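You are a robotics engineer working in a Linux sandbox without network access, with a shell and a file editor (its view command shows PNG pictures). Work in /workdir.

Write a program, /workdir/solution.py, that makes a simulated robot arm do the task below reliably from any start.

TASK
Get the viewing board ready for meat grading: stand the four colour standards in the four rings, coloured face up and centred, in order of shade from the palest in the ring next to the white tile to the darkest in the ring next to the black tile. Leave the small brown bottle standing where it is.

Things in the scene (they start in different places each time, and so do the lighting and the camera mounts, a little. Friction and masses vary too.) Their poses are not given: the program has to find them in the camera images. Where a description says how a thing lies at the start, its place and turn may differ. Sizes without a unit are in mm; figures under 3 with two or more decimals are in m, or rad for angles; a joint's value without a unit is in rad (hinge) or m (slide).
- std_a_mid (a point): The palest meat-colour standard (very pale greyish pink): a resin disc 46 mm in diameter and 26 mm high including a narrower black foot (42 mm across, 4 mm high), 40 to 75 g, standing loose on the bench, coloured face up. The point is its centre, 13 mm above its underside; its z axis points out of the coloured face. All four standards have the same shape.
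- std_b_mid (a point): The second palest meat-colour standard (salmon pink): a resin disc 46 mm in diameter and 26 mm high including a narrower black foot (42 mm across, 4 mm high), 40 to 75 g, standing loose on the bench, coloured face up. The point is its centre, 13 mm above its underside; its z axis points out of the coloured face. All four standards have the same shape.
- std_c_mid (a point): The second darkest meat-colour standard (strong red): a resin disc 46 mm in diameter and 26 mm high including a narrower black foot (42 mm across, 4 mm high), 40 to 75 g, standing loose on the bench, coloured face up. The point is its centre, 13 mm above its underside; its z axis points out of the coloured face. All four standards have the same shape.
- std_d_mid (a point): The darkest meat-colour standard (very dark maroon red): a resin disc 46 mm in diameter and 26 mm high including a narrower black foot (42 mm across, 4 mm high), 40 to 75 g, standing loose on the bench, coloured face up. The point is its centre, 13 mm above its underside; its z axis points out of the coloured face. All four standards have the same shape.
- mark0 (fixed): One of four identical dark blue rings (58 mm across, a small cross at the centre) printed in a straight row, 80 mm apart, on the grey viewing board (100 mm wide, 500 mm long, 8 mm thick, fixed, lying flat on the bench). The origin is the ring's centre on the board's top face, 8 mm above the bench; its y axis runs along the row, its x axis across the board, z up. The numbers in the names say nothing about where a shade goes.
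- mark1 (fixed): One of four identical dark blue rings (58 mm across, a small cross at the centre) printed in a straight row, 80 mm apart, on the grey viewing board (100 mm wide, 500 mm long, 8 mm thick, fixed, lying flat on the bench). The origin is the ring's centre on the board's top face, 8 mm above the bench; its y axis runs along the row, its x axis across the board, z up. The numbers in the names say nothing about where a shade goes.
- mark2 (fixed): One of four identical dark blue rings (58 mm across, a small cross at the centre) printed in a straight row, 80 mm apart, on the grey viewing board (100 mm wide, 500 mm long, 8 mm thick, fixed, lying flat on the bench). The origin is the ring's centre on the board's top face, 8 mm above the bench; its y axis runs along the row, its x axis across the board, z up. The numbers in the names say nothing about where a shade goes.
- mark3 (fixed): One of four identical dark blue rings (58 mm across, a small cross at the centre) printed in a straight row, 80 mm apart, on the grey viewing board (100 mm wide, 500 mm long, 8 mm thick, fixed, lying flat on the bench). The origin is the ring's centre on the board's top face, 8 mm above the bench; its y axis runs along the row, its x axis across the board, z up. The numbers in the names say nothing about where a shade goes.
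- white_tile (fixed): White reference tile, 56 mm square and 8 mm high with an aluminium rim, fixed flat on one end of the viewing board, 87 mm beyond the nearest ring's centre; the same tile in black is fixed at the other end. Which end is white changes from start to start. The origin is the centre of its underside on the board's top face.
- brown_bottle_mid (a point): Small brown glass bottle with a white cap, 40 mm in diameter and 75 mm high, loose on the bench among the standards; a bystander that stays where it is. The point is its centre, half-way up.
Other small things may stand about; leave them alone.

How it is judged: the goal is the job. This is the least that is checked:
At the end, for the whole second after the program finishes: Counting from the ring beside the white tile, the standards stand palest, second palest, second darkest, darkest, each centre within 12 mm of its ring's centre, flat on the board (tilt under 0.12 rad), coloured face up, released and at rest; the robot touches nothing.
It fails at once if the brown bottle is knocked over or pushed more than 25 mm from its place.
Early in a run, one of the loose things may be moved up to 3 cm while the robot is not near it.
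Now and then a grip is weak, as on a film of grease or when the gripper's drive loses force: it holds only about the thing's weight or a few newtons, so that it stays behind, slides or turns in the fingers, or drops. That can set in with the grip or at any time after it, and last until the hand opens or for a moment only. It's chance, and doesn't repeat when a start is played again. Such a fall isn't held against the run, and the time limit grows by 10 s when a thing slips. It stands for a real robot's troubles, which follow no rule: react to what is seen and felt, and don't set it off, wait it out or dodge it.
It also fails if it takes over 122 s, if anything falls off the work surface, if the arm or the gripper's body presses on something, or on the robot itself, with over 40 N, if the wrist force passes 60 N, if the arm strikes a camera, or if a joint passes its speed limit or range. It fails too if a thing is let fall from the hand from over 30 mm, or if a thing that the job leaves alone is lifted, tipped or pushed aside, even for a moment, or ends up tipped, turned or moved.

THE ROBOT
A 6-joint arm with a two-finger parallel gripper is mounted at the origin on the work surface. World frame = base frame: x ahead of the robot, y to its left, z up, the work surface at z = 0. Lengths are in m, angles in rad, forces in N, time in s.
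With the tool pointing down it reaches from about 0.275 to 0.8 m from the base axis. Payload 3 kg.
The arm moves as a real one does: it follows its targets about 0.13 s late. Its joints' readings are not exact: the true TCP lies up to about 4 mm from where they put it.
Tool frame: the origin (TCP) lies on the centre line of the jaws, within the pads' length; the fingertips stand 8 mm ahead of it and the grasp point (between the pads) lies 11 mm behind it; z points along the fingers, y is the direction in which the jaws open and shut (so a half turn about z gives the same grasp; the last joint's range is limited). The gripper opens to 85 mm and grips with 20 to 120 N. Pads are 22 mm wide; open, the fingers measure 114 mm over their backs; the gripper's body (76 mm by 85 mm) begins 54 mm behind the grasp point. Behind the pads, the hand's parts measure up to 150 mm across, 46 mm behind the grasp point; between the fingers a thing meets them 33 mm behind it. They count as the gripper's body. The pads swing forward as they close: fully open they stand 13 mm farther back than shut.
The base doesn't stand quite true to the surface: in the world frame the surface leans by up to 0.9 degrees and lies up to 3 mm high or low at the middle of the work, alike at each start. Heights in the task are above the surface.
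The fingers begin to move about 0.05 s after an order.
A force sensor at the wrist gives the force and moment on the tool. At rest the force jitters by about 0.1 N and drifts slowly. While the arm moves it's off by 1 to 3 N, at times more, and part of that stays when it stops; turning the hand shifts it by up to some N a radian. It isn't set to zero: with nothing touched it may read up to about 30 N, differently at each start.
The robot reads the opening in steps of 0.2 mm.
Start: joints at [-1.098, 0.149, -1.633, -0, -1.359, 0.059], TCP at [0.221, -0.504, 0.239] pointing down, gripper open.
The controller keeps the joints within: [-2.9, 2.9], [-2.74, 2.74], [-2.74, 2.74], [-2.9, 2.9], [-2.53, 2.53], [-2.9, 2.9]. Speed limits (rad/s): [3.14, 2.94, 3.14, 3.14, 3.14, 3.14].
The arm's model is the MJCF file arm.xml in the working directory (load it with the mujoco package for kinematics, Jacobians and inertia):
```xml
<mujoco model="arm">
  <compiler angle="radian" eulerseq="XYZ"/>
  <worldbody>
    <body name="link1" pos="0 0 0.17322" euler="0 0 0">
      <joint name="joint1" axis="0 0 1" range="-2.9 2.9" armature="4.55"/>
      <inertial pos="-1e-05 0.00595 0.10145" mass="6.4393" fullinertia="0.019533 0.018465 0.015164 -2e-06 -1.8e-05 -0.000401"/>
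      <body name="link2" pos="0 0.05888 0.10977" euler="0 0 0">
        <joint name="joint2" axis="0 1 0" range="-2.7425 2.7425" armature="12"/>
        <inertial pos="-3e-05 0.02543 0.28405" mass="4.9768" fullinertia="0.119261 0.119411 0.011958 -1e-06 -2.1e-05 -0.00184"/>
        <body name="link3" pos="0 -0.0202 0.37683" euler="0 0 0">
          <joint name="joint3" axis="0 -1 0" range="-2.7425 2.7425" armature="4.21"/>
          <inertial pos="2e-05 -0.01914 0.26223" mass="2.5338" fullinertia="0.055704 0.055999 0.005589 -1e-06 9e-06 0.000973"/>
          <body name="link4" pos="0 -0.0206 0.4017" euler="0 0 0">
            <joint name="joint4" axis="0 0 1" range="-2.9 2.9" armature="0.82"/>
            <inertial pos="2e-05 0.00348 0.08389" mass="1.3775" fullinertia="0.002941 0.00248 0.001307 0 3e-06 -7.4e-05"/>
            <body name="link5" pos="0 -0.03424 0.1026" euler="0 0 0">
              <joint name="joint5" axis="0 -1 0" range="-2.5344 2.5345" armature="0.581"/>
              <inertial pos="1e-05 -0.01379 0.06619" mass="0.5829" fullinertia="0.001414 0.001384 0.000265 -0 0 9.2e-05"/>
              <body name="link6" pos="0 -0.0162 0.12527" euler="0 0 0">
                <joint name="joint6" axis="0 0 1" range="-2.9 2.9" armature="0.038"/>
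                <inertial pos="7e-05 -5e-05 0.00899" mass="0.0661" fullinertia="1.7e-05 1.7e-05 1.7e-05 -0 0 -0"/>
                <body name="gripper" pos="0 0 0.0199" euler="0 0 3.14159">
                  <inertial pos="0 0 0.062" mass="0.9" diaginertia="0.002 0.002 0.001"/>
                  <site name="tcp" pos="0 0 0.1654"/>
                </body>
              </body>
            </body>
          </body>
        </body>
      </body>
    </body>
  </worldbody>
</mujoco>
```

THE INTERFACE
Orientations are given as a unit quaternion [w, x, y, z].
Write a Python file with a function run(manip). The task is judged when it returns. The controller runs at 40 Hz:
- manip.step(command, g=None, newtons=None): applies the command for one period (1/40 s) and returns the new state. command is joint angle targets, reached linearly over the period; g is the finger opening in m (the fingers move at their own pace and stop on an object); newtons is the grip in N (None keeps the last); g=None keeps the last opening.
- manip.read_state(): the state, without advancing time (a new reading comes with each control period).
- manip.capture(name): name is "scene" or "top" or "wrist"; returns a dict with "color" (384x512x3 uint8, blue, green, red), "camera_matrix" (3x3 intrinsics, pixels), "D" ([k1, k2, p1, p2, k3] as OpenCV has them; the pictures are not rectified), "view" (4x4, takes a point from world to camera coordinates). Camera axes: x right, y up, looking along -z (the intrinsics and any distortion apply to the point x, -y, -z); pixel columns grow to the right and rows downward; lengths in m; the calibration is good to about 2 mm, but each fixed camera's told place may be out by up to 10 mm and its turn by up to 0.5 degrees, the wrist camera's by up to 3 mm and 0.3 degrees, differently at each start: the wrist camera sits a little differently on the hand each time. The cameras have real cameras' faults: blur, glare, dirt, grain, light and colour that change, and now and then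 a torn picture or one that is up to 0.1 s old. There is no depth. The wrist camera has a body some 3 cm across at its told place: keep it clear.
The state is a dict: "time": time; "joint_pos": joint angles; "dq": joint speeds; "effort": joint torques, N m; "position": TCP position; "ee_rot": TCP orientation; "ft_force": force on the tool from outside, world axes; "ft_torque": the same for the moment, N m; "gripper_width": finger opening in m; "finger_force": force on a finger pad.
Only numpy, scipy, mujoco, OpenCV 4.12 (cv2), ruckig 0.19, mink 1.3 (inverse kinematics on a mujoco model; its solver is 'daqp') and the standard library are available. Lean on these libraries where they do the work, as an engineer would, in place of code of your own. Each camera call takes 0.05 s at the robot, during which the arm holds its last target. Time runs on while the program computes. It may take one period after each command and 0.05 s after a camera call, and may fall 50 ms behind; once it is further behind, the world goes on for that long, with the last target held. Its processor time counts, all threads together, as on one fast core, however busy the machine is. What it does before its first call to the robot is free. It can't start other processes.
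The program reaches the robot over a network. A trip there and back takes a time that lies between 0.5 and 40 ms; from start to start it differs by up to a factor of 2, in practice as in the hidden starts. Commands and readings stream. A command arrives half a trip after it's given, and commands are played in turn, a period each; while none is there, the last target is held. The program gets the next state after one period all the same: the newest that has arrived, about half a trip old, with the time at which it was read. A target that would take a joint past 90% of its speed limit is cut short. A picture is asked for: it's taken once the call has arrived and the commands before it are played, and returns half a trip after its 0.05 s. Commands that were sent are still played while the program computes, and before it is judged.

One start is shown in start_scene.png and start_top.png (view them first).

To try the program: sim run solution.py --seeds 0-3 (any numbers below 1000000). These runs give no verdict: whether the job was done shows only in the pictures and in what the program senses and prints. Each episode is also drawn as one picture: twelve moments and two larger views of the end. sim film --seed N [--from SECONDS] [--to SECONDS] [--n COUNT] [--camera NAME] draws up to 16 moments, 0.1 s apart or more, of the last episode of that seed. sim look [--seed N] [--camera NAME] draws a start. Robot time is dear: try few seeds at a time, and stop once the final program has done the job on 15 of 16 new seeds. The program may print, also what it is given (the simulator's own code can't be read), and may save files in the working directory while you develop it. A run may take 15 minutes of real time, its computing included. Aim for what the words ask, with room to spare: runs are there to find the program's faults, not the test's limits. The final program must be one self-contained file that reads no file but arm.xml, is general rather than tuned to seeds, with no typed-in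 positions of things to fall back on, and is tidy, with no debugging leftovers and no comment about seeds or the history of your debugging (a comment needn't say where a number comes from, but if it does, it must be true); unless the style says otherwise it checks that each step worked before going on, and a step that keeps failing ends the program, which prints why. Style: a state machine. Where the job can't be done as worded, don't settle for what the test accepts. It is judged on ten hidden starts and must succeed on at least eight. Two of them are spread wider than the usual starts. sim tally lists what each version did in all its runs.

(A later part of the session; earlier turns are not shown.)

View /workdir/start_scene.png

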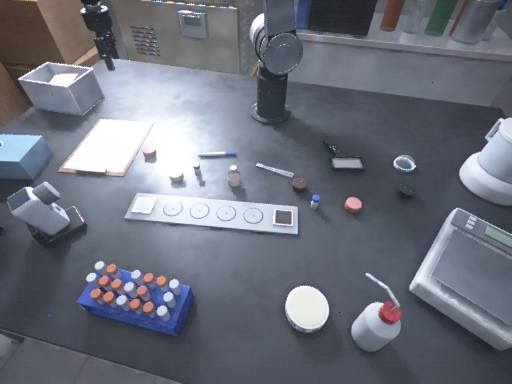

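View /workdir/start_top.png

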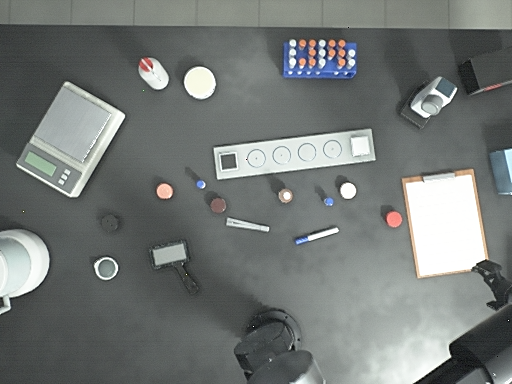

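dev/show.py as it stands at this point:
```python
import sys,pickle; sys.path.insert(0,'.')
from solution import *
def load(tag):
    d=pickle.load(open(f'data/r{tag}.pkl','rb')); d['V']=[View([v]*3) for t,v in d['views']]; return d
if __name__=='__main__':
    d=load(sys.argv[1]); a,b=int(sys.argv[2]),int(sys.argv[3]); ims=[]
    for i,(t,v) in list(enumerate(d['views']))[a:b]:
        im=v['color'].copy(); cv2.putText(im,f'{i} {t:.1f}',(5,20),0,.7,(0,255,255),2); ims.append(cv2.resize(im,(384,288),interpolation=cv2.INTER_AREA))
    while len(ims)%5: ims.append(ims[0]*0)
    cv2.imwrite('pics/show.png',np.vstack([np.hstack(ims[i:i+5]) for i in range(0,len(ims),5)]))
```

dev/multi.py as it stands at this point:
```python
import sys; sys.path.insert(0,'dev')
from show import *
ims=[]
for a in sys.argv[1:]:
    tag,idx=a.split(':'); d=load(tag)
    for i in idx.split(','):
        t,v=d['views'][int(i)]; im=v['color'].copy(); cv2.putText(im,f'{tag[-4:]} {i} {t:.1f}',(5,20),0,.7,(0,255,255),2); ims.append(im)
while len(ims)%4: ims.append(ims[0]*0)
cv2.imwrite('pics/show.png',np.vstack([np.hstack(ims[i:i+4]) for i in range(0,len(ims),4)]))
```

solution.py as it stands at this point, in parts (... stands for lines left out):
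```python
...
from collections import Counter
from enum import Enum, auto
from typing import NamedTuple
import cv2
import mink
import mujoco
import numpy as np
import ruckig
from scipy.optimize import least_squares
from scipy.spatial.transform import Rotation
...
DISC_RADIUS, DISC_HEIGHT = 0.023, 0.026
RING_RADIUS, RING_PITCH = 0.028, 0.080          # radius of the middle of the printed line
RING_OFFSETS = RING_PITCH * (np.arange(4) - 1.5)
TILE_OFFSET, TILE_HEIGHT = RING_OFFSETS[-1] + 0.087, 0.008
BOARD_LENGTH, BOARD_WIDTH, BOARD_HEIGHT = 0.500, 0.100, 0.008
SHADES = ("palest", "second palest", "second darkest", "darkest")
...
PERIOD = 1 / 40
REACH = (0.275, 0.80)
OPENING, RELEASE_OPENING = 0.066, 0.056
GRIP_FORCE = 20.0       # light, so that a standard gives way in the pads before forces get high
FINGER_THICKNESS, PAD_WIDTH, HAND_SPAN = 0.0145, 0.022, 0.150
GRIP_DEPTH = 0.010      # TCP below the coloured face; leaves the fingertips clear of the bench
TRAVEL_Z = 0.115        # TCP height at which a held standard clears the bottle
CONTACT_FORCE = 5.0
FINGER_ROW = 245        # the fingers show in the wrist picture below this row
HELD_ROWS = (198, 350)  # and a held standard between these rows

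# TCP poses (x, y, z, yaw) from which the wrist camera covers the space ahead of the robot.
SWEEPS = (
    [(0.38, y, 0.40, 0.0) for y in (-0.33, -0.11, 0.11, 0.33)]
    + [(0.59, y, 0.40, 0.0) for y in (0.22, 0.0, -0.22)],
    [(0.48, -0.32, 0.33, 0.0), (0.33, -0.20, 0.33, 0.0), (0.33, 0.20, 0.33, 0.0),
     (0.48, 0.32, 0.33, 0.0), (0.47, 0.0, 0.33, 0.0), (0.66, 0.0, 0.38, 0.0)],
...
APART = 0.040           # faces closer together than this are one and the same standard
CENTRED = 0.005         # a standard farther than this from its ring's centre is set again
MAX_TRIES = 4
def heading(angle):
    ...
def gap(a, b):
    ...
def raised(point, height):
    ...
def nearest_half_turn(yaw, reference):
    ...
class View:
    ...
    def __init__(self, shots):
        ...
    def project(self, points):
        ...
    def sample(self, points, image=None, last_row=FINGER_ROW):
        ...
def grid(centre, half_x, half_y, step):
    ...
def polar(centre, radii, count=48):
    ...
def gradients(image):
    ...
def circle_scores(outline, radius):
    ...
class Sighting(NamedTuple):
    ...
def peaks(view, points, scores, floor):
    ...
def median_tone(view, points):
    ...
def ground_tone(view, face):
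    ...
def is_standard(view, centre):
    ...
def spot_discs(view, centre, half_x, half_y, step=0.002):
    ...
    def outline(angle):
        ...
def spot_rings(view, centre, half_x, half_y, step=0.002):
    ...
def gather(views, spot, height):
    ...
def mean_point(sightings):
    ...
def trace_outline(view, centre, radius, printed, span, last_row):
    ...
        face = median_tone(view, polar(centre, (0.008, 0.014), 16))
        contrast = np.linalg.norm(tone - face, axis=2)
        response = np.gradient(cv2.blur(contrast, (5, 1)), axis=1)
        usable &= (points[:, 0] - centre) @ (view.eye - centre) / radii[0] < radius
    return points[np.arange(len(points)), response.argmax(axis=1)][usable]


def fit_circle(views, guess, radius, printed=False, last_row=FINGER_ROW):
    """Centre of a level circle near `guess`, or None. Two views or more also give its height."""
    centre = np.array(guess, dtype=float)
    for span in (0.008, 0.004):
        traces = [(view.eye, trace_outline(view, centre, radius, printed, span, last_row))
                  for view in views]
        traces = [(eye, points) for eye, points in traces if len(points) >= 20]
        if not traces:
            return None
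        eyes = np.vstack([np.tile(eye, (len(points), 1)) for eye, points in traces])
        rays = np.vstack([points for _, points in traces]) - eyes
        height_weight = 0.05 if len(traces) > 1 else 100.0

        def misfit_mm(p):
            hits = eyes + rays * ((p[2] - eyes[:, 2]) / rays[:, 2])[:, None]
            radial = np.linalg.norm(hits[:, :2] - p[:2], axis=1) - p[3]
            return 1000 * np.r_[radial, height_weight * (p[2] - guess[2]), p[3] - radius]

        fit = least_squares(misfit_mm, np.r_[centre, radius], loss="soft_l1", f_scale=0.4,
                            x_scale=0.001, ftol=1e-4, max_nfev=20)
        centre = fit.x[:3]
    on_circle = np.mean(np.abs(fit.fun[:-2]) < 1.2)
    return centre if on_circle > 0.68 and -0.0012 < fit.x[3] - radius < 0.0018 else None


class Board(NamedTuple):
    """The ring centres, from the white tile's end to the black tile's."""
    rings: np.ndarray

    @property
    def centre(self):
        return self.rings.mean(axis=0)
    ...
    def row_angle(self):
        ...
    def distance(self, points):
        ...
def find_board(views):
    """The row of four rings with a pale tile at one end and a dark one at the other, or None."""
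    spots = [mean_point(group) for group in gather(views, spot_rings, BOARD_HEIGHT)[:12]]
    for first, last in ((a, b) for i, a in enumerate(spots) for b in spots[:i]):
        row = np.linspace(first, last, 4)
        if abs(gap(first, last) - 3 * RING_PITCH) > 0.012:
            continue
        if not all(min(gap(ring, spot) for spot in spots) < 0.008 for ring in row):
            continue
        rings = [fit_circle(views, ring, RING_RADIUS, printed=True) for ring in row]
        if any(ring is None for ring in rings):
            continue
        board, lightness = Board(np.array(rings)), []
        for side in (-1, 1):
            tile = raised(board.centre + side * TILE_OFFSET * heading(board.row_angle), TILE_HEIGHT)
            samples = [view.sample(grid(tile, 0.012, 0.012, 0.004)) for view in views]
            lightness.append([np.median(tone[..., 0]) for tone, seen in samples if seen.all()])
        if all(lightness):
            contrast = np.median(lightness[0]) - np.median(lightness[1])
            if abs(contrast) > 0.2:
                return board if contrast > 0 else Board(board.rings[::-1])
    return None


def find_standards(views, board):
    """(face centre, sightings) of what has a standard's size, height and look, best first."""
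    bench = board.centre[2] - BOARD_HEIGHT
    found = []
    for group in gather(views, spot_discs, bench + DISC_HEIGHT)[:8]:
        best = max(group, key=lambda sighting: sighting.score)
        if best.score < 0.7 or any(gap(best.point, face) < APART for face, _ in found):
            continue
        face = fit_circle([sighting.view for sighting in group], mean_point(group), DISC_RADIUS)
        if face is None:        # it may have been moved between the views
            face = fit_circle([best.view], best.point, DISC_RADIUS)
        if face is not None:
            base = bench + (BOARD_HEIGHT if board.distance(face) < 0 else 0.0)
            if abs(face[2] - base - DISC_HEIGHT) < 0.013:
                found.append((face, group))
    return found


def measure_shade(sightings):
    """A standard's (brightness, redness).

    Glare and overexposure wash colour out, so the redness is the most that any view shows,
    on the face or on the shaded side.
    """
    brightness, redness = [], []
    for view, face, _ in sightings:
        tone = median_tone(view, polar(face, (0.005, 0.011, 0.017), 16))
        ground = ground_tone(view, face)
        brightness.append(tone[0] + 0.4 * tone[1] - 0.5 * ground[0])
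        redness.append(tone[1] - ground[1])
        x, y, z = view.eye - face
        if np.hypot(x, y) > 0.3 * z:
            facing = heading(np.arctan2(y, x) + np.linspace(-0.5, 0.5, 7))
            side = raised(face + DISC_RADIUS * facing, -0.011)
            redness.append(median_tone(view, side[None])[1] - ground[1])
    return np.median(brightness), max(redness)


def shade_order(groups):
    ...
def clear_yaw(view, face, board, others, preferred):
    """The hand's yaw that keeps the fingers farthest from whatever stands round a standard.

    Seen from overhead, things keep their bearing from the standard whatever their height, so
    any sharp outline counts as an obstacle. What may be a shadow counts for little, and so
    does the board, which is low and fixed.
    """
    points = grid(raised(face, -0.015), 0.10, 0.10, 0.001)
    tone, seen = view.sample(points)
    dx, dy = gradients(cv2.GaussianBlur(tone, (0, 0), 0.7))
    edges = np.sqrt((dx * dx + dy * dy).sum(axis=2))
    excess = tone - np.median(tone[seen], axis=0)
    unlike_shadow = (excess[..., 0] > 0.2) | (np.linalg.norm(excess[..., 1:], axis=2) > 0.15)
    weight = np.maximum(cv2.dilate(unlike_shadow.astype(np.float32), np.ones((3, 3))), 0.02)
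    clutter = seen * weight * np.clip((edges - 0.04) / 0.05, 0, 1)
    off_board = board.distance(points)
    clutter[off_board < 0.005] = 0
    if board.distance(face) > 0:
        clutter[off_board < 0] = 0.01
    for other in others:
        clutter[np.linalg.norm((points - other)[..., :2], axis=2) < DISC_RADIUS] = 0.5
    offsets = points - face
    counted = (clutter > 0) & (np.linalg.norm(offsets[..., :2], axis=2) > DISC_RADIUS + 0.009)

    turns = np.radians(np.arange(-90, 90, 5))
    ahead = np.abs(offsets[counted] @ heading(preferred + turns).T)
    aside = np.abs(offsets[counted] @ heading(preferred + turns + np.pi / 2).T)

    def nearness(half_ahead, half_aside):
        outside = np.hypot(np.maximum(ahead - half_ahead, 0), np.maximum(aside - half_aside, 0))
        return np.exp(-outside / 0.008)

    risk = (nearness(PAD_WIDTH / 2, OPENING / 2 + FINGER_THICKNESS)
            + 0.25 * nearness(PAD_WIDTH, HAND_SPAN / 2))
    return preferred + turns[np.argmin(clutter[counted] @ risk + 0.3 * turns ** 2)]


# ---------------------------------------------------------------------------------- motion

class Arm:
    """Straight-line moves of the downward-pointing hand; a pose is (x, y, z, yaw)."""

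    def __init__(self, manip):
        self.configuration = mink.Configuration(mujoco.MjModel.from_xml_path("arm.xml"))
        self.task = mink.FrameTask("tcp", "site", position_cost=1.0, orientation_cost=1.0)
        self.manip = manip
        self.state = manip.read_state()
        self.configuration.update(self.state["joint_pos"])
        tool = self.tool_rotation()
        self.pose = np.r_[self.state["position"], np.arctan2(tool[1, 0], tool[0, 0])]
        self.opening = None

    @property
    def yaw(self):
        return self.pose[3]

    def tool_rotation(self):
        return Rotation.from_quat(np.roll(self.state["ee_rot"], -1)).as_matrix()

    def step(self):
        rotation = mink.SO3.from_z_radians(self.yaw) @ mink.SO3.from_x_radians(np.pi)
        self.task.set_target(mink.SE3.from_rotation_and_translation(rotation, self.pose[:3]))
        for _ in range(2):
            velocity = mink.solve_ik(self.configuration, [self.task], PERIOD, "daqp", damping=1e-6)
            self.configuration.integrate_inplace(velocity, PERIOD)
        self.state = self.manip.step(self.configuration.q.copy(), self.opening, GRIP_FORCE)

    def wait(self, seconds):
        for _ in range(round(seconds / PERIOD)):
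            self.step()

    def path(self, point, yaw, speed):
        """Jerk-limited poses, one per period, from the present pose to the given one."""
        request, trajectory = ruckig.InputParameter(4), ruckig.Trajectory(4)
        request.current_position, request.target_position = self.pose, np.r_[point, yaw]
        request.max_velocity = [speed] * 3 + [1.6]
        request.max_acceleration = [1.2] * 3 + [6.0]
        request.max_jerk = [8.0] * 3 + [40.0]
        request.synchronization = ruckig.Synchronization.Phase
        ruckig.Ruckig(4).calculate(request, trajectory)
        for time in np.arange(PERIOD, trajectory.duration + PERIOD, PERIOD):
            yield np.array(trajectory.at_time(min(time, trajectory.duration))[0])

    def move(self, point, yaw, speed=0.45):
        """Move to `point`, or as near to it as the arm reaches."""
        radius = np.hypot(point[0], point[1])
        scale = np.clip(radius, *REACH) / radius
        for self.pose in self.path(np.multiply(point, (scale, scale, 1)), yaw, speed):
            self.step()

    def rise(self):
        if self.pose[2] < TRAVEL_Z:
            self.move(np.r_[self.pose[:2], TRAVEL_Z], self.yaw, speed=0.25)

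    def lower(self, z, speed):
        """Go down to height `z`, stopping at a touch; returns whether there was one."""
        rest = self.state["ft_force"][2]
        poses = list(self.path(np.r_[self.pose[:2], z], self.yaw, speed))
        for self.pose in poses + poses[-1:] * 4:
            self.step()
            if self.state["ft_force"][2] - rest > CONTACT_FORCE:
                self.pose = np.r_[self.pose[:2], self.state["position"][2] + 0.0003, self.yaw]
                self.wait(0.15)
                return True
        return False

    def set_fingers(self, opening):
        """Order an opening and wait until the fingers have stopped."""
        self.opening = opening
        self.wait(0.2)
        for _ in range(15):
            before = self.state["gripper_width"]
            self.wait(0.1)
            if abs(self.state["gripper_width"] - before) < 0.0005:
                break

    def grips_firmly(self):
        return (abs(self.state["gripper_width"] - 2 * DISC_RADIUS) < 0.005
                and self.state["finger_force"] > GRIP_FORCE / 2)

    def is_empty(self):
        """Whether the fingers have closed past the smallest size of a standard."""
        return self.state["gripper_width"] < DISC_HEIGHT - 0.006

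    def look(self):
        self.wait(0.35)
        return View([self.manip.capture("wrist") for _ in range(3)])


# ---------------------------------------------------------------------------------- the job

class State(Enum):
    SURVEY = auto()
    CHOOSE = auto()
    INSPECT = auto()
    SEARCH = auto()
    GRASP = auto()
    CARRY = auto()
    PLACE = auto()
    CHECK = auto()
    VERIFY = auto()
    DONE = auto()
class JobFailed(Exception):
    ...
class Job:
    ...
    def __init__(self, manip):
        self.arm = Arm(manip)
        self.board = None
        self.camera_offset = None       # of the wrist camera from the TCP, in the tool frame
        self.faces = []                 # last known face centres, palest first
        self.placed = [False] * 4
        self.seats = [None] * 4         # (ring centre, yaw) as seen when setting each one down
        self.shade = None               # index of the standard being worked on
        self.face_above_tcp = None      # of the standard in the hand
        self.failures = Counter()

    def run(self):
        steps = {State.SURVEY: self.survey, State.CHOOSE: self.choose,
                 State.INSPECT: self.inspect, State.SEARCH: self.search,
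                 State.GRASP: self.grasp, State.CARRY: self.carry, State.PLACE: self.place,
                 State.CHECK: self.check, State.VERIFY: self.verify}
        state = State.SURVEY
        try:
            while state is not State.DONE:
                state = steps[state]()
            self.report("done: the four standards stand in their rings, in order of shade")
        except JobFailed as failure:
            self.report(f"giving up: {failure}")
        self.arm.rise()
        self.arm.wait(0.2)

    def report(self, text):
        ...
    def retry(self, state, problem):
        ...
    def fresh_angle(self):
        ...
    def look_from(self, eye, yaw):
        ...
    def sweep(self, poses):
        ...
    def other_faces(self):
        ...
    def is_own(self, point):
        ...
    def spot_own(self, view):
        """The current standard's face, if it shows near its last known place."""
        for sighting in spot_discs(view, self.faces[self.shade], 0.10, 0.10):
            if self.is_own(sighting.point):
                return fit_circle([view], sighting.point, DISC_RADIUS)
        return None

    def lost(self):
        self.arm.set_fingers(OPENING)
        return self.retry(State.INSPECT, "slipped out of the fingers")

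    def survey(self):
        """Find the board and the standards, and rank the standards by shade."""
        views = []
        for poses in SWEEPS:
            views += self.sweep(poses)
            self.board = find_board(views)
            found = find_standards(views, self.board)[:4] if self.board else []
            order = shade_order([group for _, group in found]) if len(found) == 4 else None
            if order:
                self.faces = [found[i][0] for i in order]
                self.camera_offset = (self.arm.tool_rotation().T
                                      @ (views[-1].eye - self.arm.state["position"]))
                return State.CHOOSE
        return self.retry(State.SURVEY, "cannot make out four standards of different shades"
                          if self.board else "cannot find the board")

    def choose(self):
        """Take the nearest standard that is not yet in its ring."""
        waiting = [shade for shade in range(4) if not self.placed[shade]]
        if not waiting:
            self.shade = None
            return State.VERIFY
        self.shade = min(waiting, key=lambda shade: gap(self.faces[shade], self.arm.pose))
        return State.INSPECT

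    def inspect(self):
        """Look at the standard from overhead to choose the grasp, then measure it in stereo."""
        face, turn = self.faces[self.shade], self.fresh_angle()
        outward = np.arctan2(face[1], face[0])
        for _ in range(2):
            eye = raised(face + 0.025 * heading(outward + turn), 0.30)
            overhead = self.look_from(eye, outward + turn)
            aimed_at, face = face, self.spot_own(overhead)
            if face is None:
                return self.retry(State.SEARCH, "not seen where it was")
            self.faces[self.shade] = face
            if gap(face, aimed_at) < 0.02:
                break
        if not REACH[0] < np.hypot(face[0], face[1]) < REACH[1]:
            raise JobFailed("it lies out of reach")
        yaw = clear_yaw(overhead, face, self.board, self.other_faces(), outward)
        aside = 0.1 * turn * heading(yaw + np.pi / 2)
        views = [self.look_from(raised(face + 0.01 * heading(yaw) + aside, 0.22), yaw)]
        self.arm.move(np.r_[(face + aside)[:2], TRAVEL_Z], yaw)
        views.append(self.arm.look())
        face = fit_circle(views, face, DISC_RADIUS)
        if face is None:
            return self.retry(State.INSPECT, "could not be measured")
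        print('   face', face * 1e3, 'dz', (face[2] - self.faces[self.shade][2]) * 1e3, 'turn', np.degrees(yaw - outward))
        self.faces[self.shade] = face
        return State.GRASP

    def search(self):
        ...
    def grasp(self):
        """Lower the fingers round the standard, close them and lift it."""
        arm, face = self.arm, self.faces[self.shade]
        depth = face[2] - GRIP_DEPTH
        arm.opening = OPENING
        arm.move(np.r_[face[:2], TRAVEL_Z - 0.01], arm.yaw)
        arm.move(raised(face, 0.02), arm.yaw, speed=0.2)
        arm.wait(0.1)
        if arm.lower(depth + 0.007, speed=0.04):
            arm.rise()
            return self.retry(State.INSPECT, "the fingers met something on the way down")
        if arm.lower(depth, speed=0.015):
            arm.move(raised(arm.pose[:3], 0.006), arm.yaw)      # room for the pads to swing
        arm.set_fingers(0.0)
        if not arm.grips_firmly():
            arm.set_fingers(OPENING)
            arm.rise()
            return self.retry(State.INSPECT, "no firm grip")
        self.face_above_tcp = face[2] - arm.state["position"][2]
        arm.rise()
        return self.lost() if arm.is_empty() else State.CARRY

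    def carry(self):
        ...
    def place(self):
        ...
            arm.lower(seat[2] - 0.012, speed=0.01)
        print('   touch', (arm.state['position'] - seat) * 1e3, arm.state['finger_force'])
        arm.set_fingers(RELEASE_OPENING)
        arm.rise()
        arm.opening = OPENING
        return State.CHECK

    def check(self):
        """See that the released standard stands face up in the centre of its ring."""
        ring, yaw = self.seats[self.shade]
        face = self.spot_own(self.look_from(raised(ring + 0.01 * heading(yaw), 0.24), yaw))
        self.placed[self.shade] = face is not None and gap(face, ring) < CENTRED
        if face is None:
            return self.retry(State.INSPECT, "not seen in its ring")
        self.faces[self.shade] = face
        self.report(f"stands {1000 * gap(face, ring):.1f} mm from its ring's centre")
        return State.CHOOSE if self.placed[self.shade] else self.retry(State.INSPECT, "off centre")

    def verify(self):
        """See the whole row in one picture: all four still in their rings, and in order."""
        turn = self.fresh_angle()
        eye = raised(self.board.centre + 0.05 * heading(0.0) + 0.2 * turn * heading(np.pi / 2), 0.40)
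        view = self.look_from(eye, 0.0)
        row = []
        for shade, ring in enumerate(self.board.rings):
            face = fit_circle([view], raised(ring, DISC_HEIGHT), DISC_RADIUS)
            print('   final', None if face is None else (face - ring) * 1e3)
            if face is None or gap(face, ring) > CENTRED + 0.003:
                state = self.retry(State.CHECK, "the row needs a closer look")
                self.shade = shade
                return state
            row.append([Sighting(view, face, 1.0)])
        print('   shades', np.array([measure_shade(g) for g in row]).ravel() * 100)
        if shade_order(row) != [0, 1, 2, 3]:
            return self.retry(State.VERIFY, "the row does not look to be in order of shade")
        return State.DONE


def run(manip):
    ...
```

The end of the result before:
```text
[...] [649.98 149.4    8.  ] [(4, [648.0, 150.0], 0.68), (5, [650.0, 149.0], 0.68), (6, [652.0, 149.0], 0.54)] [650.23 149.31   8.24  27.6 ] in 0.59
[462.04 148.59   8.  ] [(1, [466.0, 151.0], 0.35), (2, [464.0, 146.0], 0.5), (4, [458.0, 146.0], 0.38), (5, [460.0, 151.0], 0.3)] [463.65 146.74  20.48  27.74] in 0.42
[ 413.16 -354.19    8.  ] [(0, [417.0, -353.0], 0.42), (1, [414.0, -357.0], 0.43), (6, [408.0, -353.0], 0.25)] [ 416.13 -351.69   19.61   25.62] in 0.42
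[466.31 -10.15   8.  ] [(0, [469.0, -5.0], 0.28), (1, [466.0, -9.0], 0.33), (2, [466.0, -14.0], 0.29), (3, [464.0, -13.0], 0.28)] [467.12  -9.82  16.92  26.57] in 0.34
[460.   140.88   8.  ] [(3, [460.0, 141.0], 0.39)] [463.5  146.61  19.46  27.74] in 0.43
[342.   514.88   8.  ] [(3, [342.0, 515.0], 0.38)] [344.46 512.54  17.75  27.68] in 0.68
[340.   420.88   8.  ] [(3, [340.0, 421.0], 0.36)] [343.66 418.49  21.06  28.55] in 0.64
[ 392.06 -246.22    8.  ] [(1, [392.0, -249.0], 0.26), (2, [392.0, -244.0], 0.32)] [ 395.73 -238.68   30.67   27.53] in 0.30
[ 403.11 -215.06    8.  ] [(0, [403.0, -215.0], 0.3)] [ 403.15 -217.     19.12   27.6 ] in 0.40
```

```bash
cd /workdir; cp solution.py dev/v2_solution.py; python - <<'E'
s=open('solution.py').read()
def rep(a,b):
    global s
    assert s.count(a)==1,(s.count(a),a)
    s=s.replace(a,b)
def between(a,b,new):
    global s
    i=s.index(a); j=s.index(b,i); s=s[:i]+new+s[j:]
between("def fit_circle","class Board",'''def fit_circle(view, guess, radius, printed=False, last_row=FINGER_ROW):
    """Centre of the circle seen near `guess`, taken to lie level at that height, or None."""
    centre = np.array(guess, dtype=float)
    for span in (0.008, 0.004):
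        outline = trace_outline(view, centre, radius, printed, span, last_row)[:, :2]
        if len(outline) < 20:
            return None

        def misfit_mm(p):
            return 1000 * np.r_[np.linalg.norm(outline - p[:2], axis=1) - p[2], p[2] - radius]

        fit = least_squares(misfit_mm, np.r_[centre[:2], radius], loss="soft_l1", f_scale=0.4,
                            x_scale=0.001, ftol=1e-4, max_nfev=20)
        centre[:2] = fit.x[:2]
    on_circle = np.mean(np.abs(fit.fun[:-1]) < 1.2)
    return centre if on_circle > 0.68 and -0.0013 < fit.x[2] - radius < 0.0020 else None


def locate_circle(views, guess, radius, printed=False):
    """Centre of a level circle, its height found by stereo; None unless two views show it."""
    fits = [(view.eye, fit_circle(view, guess, radius, printed)) for view in views]
    fits = [(eye, centre) for eye, centre in fits if centre is not None]
    if len(fits) < 2:
        return None
    eyes, centres = map(np.array, zip(*fits))
    rays = (centres - eyes) / (centres - eyes)[:, 2:]
    spread = rays - rays.mean(axis=0)
    rise = -np.sum(spread * centres) / np.sum(spread ** 2)
    return (centres + rise * rays).mean(axis=0)


''')
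rep("rings = [fit_circle(views, ring, RING_RADIUS, printed=True) for ring in row]\n        if any(ring is None for ring in rings):\n            continue\n        board, lightness = Board(np.array(rings)), []\n",
'''rings = [locate_circle(views, ring, RING_RADIUS, printed=True) for ring in row]
        known = [i for i in range(4) if rings[i] is not None]
        if len(known) < 2:
            continue
        slope, centre = np.polyfit(RING_OFFSETS[known], [rings[i] for i in known], 1)
        board, lightness = Board(centre + np.outer(RING_OFFSETS, slope)), []
''')
between("def find_standards","def measure_shade",'''def find_standards(views, board):
    """(face centre, sightings) of what has a standard's size and look, best first."""
    found = []
    for group in gather(views, spot_discs, board.centre[2] - BOARD_HEIGHT + DISC_HEIGHT)[:8]:
        if any(gap(group[0].point, face) < APART for face, _ in found):
            continue
        fits = (fit_circle(view, point, DISC_RADIUS)
                for view, point, score in reversed(group) if score > 0.7)
        face = next((face for face in fits if face is not None), None)
        if face is not None:
            found.append((face, group))
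    return found


''')
rep("# ---------------------------------------------------------------------------------- motion",'''class ClutterMap:
    """Where things stand tall enough to meet a standard that is carried low.

    Each view votes on a level at the height of the small bottles, the more the nearer it looks
    straight down. Whatever is coloured or pale counts as clutter, and so does unseen ground.
    """
    STEP = 0.004

    def __init__(self, board):
        self.board = board
        self.points = grid((0.52, 0.0, board.centre[2] + 0.037), 0.30, 0.60, self.STEP)
        self.votes, self.weights = np.zeros((2, *self.points.shape[:2]))

    def add(self, view, faces):
        tone, seen = view.sample(self.points)
        ground = np.median(tone[seen], axis=0)
        pale = cv2.morphologyEx(tone[..., 0].copy(), cv2.MORPH_TOPHAT, np.ones((15, 15))) > 0.3
        coloured = np.linalg.norm(tone[..., 1:] - ground[1:], axis=2) > 0.15
        rays = (self.points - view.eye) / (self.points - view.eye)[..., 2:]
        slant = np.linalg.norm(rays[..., :2], axis=2)
        for face in faces:
            halfway_up = self.points + rays * (face[2] - DISC_HEIGHT / 2 - self.points[..., 2:])
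            offset = np.linalg.norm((halfway_up - face)[..., :2], axis=2)
            seen &= offset > DISC_RADIUS + 0.005 + slant * DISC_HEIGHT / 2
        weight = seen * np.exp(-(slant / 0.45) ** 2)
        self.votes += weight * (pale | coloured)
        self.weights += weight

    def clearance(self, own, others):
        """Distance from each cell to the nearest clutter or other standard."""
        blocked = (self.weights < 0.1) | (self.votes > 0.35 * self.weights)
        blocked[self.board.distance(self.points) < 0.002] = False
        blocked[np.linalg.norm((self.points - own)[..., :2], axis=2) < DISC_RADIUS + 0.008] = False
        for face in others:
            blocked[np.linalg.norm((self.points - face)[..., :2], axis=2) < DISC_RADIUS] = True
        return self.STEP * cv2.distanceTransform(np.uint8(~blocked), cv2.DIST_L2, 5)

    def route(self, start, goal, others):
        """The shortest clear way between two poses by one more pose: that pose, or None."""
        clearance = self.clearance(start[:3], others)
        corners = self.points[5:-5:4, ::4].reshape(-1, 3)
        corners = corners[np.abs(np.hypot(*corners.T[:2]) - np.mean(REACH)) < np.ptp(REACH) / 2.2]
        vias = np.vstack([np.c_[corners, np.full(len(corners), yaw)] for yaw in (start[3], goal[3])])
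        share = np.linspace(0, 1, 40)[:, None, None]
        poses = np.concatenate([start + share * (vias - start), vias + share * (goal - vias)])
        travelled = np.linalg.norm((poses - start)[..., :2], axis=2)
        margin = np.minimum(0.003 + 0.3 * travelled, 0.015)     # it may start close to a thing
        finger = 0.030 * heading(poses[..., 3] + np.pi / 2)
        clear = np.ones(len(vias), dtype=bool)
        for offset, radius in ((0.0, DISC_RADIUS), (finger, 0.015), (-finger, 0.015)):
            cells = np.rint((poses[..., :3] + offset - self.points[0, 0])[..., :2] / self.STEP)
            rows, columns = np.moveaxis(np.clip(cells, 0, np.subtract(clearance.shape, 1)), -1, 0)
            clear &= (clearance[rows.astype(int), columns.astype(int)] > radius + margin).all(axis=0)
        first, second = (np.linalg.norm((vias - end)[:, :2], axis=1) for end in (start, goal))
        turning = np.where(vias[:, 3] == start[3], second, first)   # turn on the longer leg
        length = np.where(clear, first + second - 0.1 * turning, np.inf)
        return vias[np.argmin(length)] if clear.any() else None


# ---------------------------------------------------------------------------------- motion''')
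rep("HELD_ROWS = (198, 350)  # and a held standard between these rows\n","PALM_ROW = 350          # and the palm below this one\n")
rep("CONTACT_FORCE = 5.0\n","LOW_CARRY = 0.022       # a standard's height over the board where the way is clear\nCONTACT_FORCE = 5.0\n")
rep("    SURVEY = auto()\n","    SURVEY = auto()\n    ALIGN = auto()\n")
rep("steps = {State.SURVEY: self.survey, State.CHOOSE","steps = {State.SURVEY: self.survey, State.ALIGN: self.align, State.CHOOSE")
rep("        self.seats = [None] * 4         # (ring centre, yaw) as seen when setting each one down\n","        self.place_yaw = None           # puts the jaws across the board\n        self.seats = None               # ring centres as the camera sees them at that yaw\n")
rep("        self.board = None\n","        self.board = None\n        self.clutter = None\n")
rep("fit_circle([view], sighting.point","fit_circle(view, sighting.point")
rep('''        self.arm.set_fingers(OPENING)
        return self.retry(State.INSPECT, "slipped''','''        self.arm.rise()
        self.arm.opening = OPENING
        return self.retry(State.INSPECT, "slipped''')
rep('''                                      @ (views[-1].eye - self.arm.state["position"]))
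                return State.CHOOSE
''','''                                      @ (views[-1].eye - self.arm.state["position"]))
                self.clutter = ClutterMap(self.board)
                for view in views[-3:]:     # earlier ones may show things since moved
                    self.clutter.add(view, self.faces)
                return State.ALIGN
''')
rep("    def choose(self):",'''    def align(self):
        """Measure the rings with the hand turned as for placing.

        A held standard is measured at the same turn, so the camera's mounting error cancels.
        """
        self.place_yaw = yaw = nearest_half_turn(self.board.row_angle, np.pi / 2)
        aside = 0.2 * self.fresh_angle() * heading(yaw + np.pi / 2)
        view = self.look_from(raised(self.board.centre + 0.03 * heading(yaw) + aside, 0.26), yaw)
        shifts = []
        for ring in self.board.rings:
            for _, point, _ in spot_rings(view, ring, 0.046, 0.046)[:1]:
                seen = fit_circle(view, point, RING_RADIUS, printed=True)
                if seen is not None:
                    shifts.append(seen - ring)
        print('   shifts', np.array(shifts).ravel() * 1e3)
        if not shifts:
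            return self.retry(State.ALIGN, "cannot make out the rings from close by")
        self.seats = self.board.rings + np.mean(shifts, axis=0)
        return State.CHOOSE

    def choose(self):''')
rep("face = fit_circle(views, face, DISC_RADIUS)\n        if face is None:\n            return self.retry(State.INSPECT, \"could","face = locate_circle(views, face, DISC_RADIUS)\n        if face is None:\n            return self.retry(State.INSPECT, \"could")
rep("        yaw = clear_yaw(overhead","        self.clutter.add(overhead, self.faces)\n        yaw = clear_yaw(overhead")
rep("close them and lift it.","and close them.")
rep("round the standard, and close","round the standard and close")
between('''        arm.rise()
        return self.lost() if arm.is_empty() else State.CARRY''',"    def check(self)",'''        return State.CARRY

    def carry(self):
        """Lift the standard and bring it over its ring: low if a way is clear, else over all."""
        arm = self.arm
        start = arm.pose
        above_seat = raised(self.seats[self.shade], DISC_HEIGHT + LOW_CARRY - self.face_above_tcp)
        goal = np.r_[above_seat, self.place_yaw]
        via = self.clutter.route(start, goal, self.other_faces())
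        print('   via', None if via is None else via * 1e3)
        z = TRAVEL_Z if via is None else max(goal[2], start[2] + LOW_CARRY)
        level = [start, goal] if via is None else [start, via, goal]
        for *point, yaw in [np.r_[pose[:2], z, pose[3]] for pose in level] + [goal]:
            for arm.pose in arm.path(point, yaw, speed=0.25):
                arm.step()
                if not arm.is_empty():
                    self.faces[self.shade][:2] = arm.state["position"][:2]
            if arm.is_empty():
                return self.lost()
        return State.PLACE

    def place(self):
        """Line the standard up with its ring, set it down by touch and let go."""
        arm = self.arm
        view, tcp = arm.look(), arm.state["position"]
        if arm.is_empty():
            return self.lost()
        expected = raised(tcp, self.face_above_tcp)
        held = fit_circle(view, expected, DISC_RADIUS, last_row=PALM_ROW)
        print('   held', None if held is None else (held - tcp) * 1e3)
        self.faces[self.shade] = raised(self.seats[self.shade], DISC_HEIGHT)
        seat = tcp + self.faces[self.shade] - (expected if held is None else held)
        arm.move(np.r_[seat[:2], arm.pose[2]], arm.yaw)
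        if not arm.lower(seat[2] + 0.003, speed=0.02):
            arm.lower(seat[2] - 0.012, speed=0.01)
        print('   touch', (arm.state['position'] - seat) * 1e3, arm.state['finger_force'])
        arm.set_fingers(RELEASE_OPENING)
        arm.rise()
        arm.opening = OPENING
        return State.CHECK

''')
rep("ring, yaw = self.seats[self.shade]\n","ring, yaw = self.seats[self.shade], self.place_yaw\n")
rep("fit_circle([view], raised(ring","fit_circle(view, raised(ring")
open('solution.py','w').write(s)
E
cat > dev/t7.py <<'E'
import sys,time; sys.path.insert(0,'dev')
from show import *
np.set_printoptions(precision=1,suppress=True,linewidth=170)
rows=[]
for tag in sys.argv[1:]:
    V=load(tag)['V']; b=find_board(V[:7]); F=find_standards(V[:7],b)[:4]
    print(tag,b.rings[:,2]*1e3,len(F))
    if len(F)<4: continue
    o=shade_order([g for _,g in F]); faces=[F[i][0] for i in o]
    m=ClutterMap(b)
    for v in V[4:7]: m.add(v,faces)
    row=[]; done=set()
    for k,v in enumerate(V[7:],7):
        if not .31<v.eye[2]<.335: continue
        sh=min(range(4),key=lambda i:gap(faces[i],v.eye))
        sp=[s for s in spot_discs(v,faces[sh],.06,.06)]
        if sh in done or not sp: continue
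        faces[sh]=f=fit_circle(v,sp[0].point,DISC_RADIUS); done.add(sh)
        g=locate_circle(V[k+1:k+3],f,DISC_RADIUS); print('   z',None if g is None else g[2]*1e3)
        oth=[x for i,x in enumerate(faces) if i!=sh]
        m.add(v,faces); y=clear_yaw(v,f,b,oth,np.arctan2(f[1],f[0]))
        t=time.process_time(); st=np.r_[f,y]; go=np.r_[b.rings[sh],nearest_half_turn(b.row_angle,np.pi/2)]; via=m.route(st,go,oth); t=time.process_time()-t
        c=m.clearance(f,oth)
        im=np.zeros((*c.shape,3));w=np.zeros(c.shape)
        for u in V[:7]:
            col,seen=u.sample(m.points,u.colour); ww=seen*np.exp(-(np.linalg.norm((m.points-u.eye)[...,:2],axis=2)/.08)**2); im+=col*ww[...,None]; w+=ww
        im=(im/(w[...,None]+1e-30)).astype('u1'); im[c==0]=im[c==0]*.4+np.array([0,150,150])
        im=cv2.resize(im,None,fx=1.6,fy=1.6)
        P=np.array([st,go] if via is None else [st,via,go])[:,:2]
        P=((P-m.points[0,0,:2])/m.STEP*1.6)[:,::-1].astype('i4')
        cv2.polylines(im,[P],False,(0,0,255) if via is None else (0,255,0),2)
        row.append(im[::-1,::-1]); faces[sh]=raised(b.rings[sh],.026)
    print('  t',t)
    if row:
        while len(row)<4: row.append(row[0]*0)
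        rows.append(np.hstack(row))
cv2.imwrite('pics/show.png',np.vstack(rows))
E
python dev/t7.py 629785780168 629758055902 630086222591 983700417194 983764494846 984056895271 125379551847 124463363433
```

View /workdir/pics/show.png

```text
629785780168 [7.8 8.  8.1 8.3] 4
   z 25.633478389835044
   z 24.258884094532736
   z 26.485246301782794
   z 22.236118508670113
  t 0.09152840500000003
629758055902 [8.3 8.1 7.8 7.5] 4
   z 25.135086721992025
   z 23.373325940311897
   z 24.930323223395018
   z 22.128099000920106
  t 0.08016130599999993
630086222591 [6. 6. 6. 6.] 4
   z 22.929721132168854
   z 20.299368595090233
   z 20.015347381033813
   z None
  t 0.09149580099999977
983700417194 [6.3 6.  5.8 5.6] 4
   z 22.421004241905315
   z 21.54828294221214
   z None
  t 0.08270579799999922
983764494846 [7.  7.5 7.9 8.3] 4
   z 23.905923296211895
  t 0.16116988799999987
984056895271 [7.6 8.  8.3 8.7] 4
  t 0.16116988799999987
125379551847 [7.7 7.9 8.1 8.3] 4
   z 24.57435231256999
   z 23.76907191315805
   z 24.171930598913313
   z 21.350306387620694
  t 0.09218583500000044
124463363433 [9.2 9.  8.8 8.7] 4
   z 23.832251140073765
   z 28.616913346518988
   z 23.12367934067961
   z 26.44404035301889
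  t 0.16552471199999985
```

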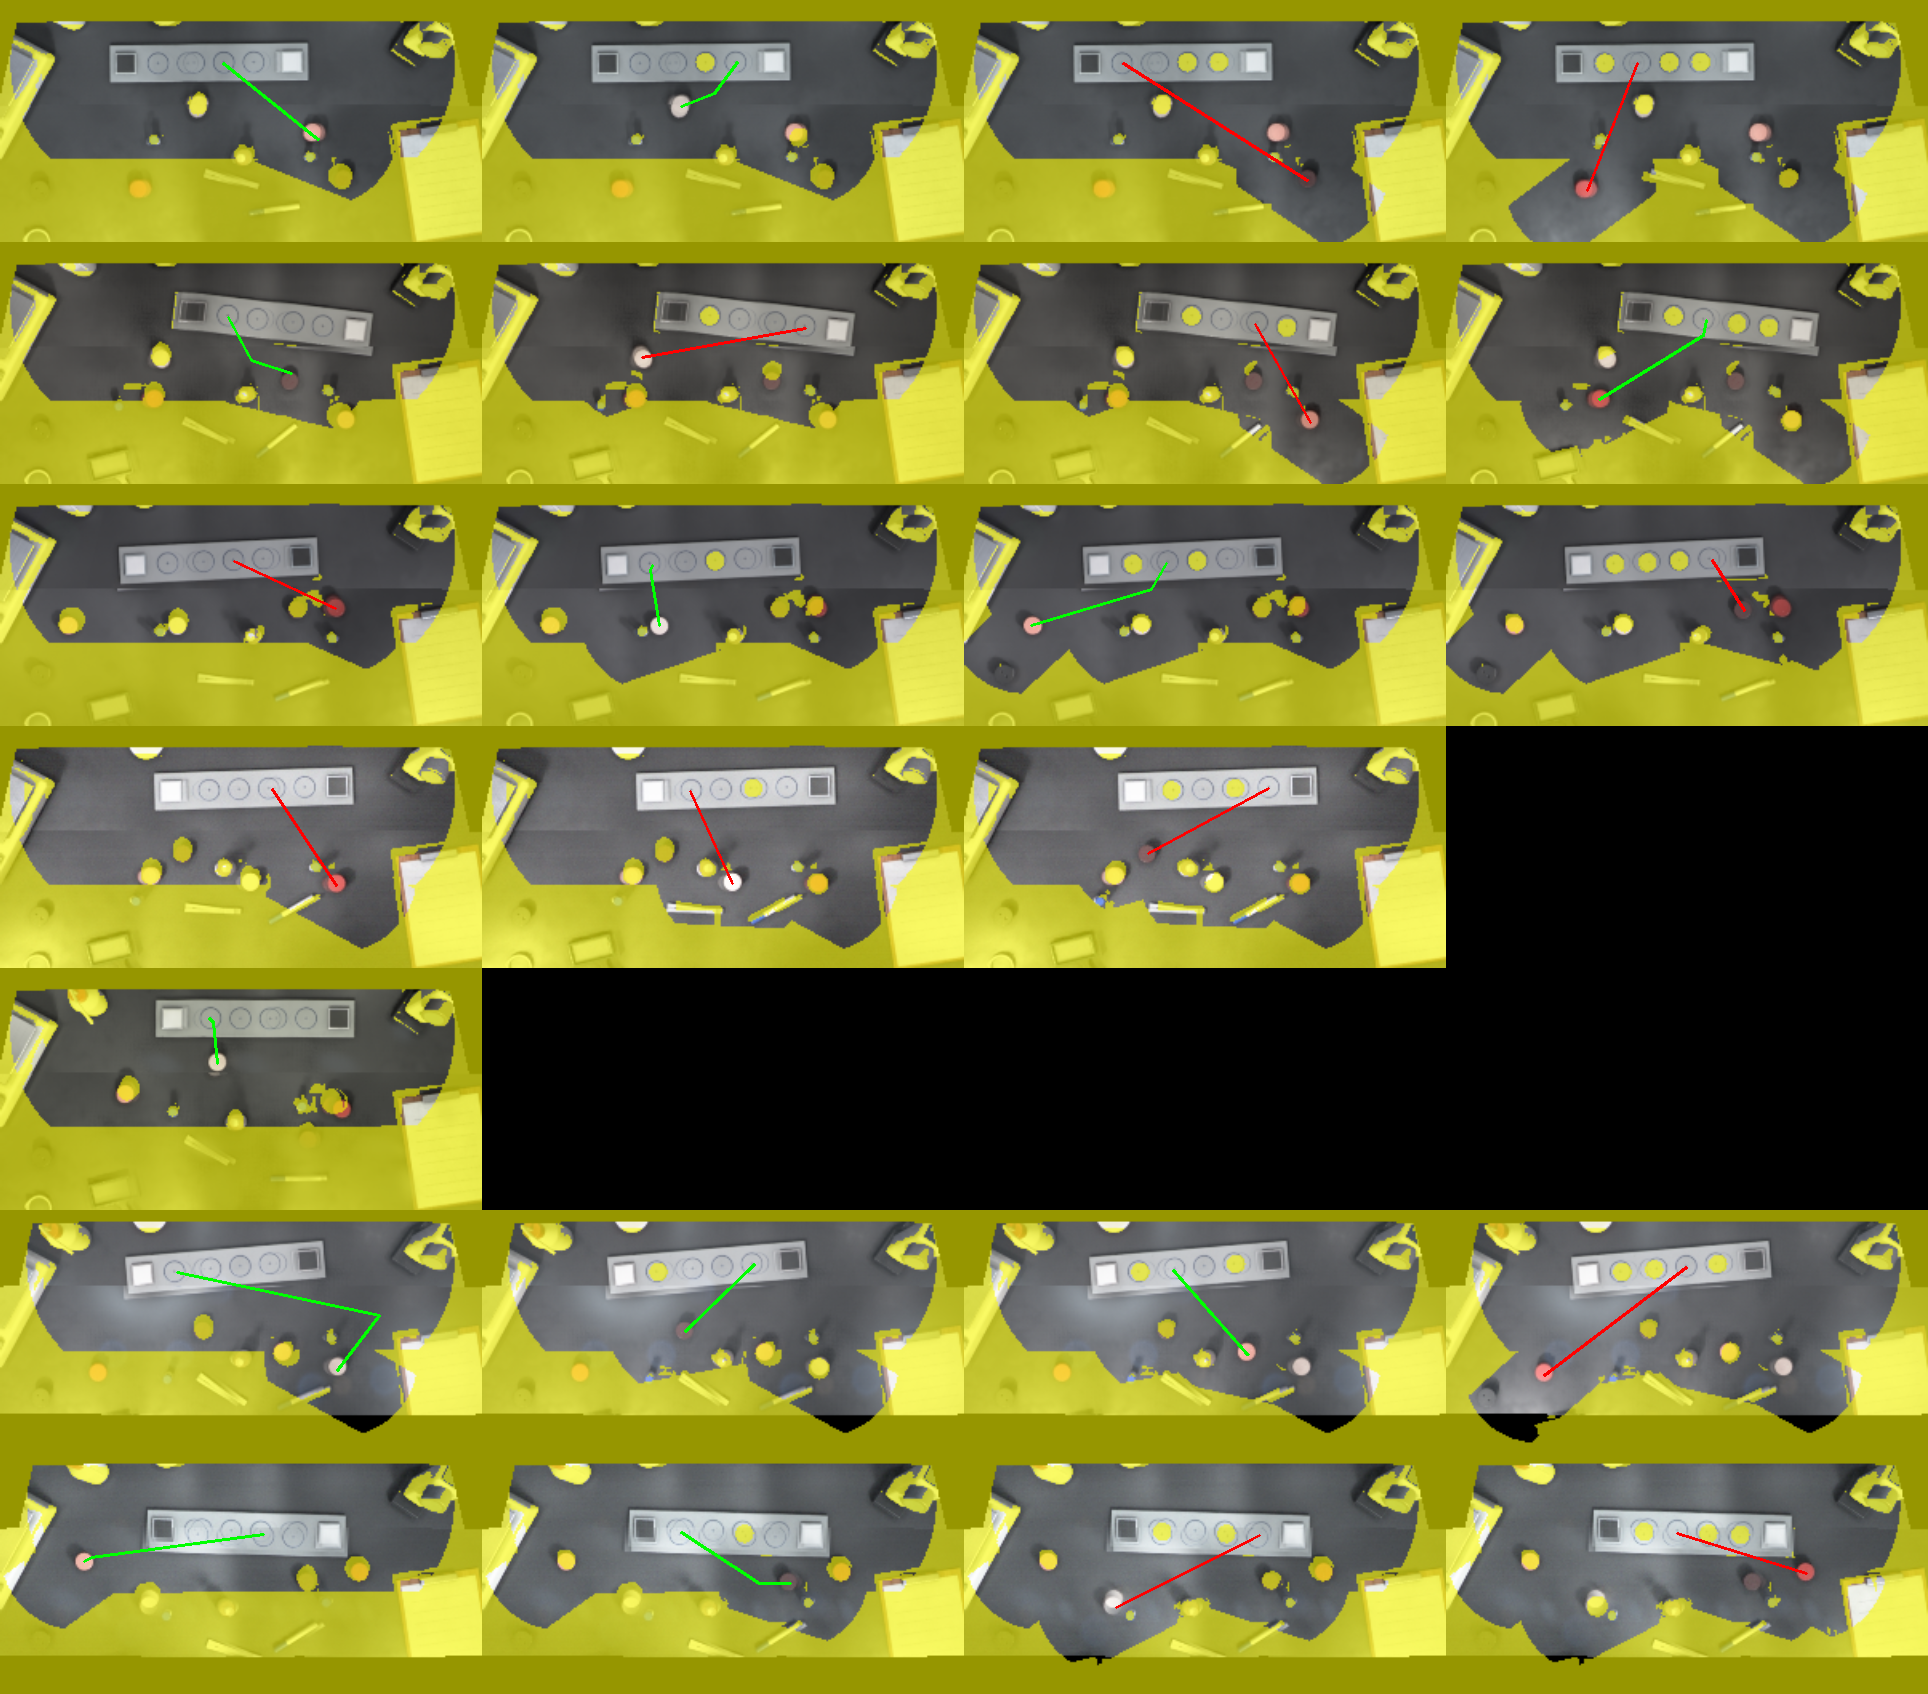

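```bash
cd /workdir; cat > dev/t8.py <<'E'
import sys,time; sys.path.insert(0,'dev')
from show import *
import solution as S
np.set_printoptions(precision=1,suppress=True,linewidth=170)
ls=S.least_squares; last={}
def lsq(*a,**k):
    r=ls(*a,**k); last['r']=r; return r
S.least_squares=lsq
ims=[]
for tag in sys.argv[1:]:
    V=load(tag)['V']; b=find_board(V[:7])
    for k,v in enumerate(V[7:-2],7):
        if not (.31<v.eye[2]<.335 and V[k+1].eye[2]<.27): continue
        sp=spot_discs(v,np.r_[v.eye[:2],b.centre[2]+.017],.07,.07)
        if not sp: continue
        f=sp[0].point; t=median_tone(v,polar(f,(.01,)))-ground_tone(v,f); dark=t[0]<.25 and t[1]<.6
        out=[]
        for u in V[k:k+3]:
            c=fit_circle(u,f,DISC_RADIUS); r=last['r']; out.append('%.1f %.2f'%(r.x[2]*1e3,np.mean(abs(r.fun[:-1])<1.2)))
            if dark and u is not v:
                c=np.r_[r.x[:2],f[2]]; im,_=u.sample(grid(c,.035,.035,.00025),u.colour); im=cv2.convertScaleAbs(im,alpha=1.6)
                for p in trace_outline(u,c,DISC_RADIUS,False,.004,245): cv2.circle(im,(int((p[1]-c[1])*4000+140),int((p[0]-c[0])*4000+140)),1,(0,255,0),-1)
                ims.append(im)
        g=locate_circle(V[k+1:k+3],f,DISC_RADIUS)
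        print(tag[-4:],'DARK' if dark else '    ',out,None if g is None else round((g[2]-b.centre[2])*1e3,1))
while len(ims)%6: ims.append(ims[0]*0)
cv2.imwrite('pics/show.png',np.vstack([np.hstack(ims[i:i+6]) for i in range(0,len(ims),6)]))
E
echo 629785780168 629758055902 630086222591 983700417194 983764494846 125379551847 124463363433 124174339560 > dev/tags; python dev/t8.py $(cat dev/tags)
```

View /workdir/pics/show.png

```text
0168      ['23.1 1.00', '23.0 1.00', '22.8 1.00'] 17.7
0168      ['23.1 1.00', '23.0 1.00', '22.9 1.00'] 16.2
0168      ['23.1 1.00', '23.0 1.00', '22.8 1.00'] 16.7
0168 DARK ['22.5 0.89', '22.5 0.92', '21.8 0.93'] 18.6
0168      ['23.2 1.00', '23.0 1.00', '22.9 1.00'] 13.9
5902 DARK ['22.2 0.93', '22.4 0.98', '21.9 0.93'] 17.1
5902      ['23.0 1.00', '22.8 1.00', '22.7 1.00'] 15.2
5902      ['23.0 1.00', '22.9 1.00', '22.7 1.00'] 17.1
5902      ['23.2 1.00', '22.9 1.00', '23.0 1.00'] 14.4
2591      ['23.5 1.00', '23.3 1.00', '23.4 1.00'] 16.7
2591      ['23.0 1.00', '22.9 1.00', '23.0 1.00'] 14.3
2591      ['22.9 1.00', '22.6 1.00', '22.6 1.00'] 13.6
2591 DARK ['22.6 0.98', '22.5 0.96', '21.6 1.00'] None
7194      ['23.4 1.00', '23.3 1.00', '23.3 1.00'] 16.1
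7194      ['23.5 1.00', '23.3 1.00', '23.3 1.00'] 17.0
7194      ['23.1 1.00', '23.0 1.00', '22.8 1.00'] 15.7
7194      ['23.3 1.00', '23.1 1.00', '22.9 1.00'] 16.2
7194 DARK ['22.5 0.88', '22.4 0.98', '21.5 0.90'] None
4846      ['23.1 1.00', '22.9 1.00', '22.7 1.00'] 16.4
1847      ['23.1 1.00', '22.9 1.00', '22.9 1.00'] 16.6
1847 DARK ['22.6 0.93', '22.4 0.92', '22.3 0.86'] 15.6
1847      ['23.0 1.00', '22.9 1.00', '22.8 1.00'] 16.5
1847      ['23.1 1.00', '22.9 1.00', '22.9 1.00'] 13.5
3433      ['22.9 1.00', '22.7 1.00', '22.5 1.00'] 15.3
3433 DARK ['22.6 1.00', '22.5 0.96', '21.8 1.00'] 19.8
3433      ['23.1 1.00', '22.8 1.00', '22.9 1.00'] 14.6
3433      ['23.4 1.00', '23.3 1.00', '23.4 1.00'] 17.6
9560 DARK ['22.6 0.95', '22.4 0.98', '21.8 0.82'] 13.9
9560      ['23.4 1.00', '23.0 1.00', '23.1 1.00'] 15.7
9560      ['23.3 1.00', '23.1 1.00', '22.9 1.00'] 16.2
9560      ['23.1 1.00', '22.9 1.00', '22.9 1.00'] 17.0
```

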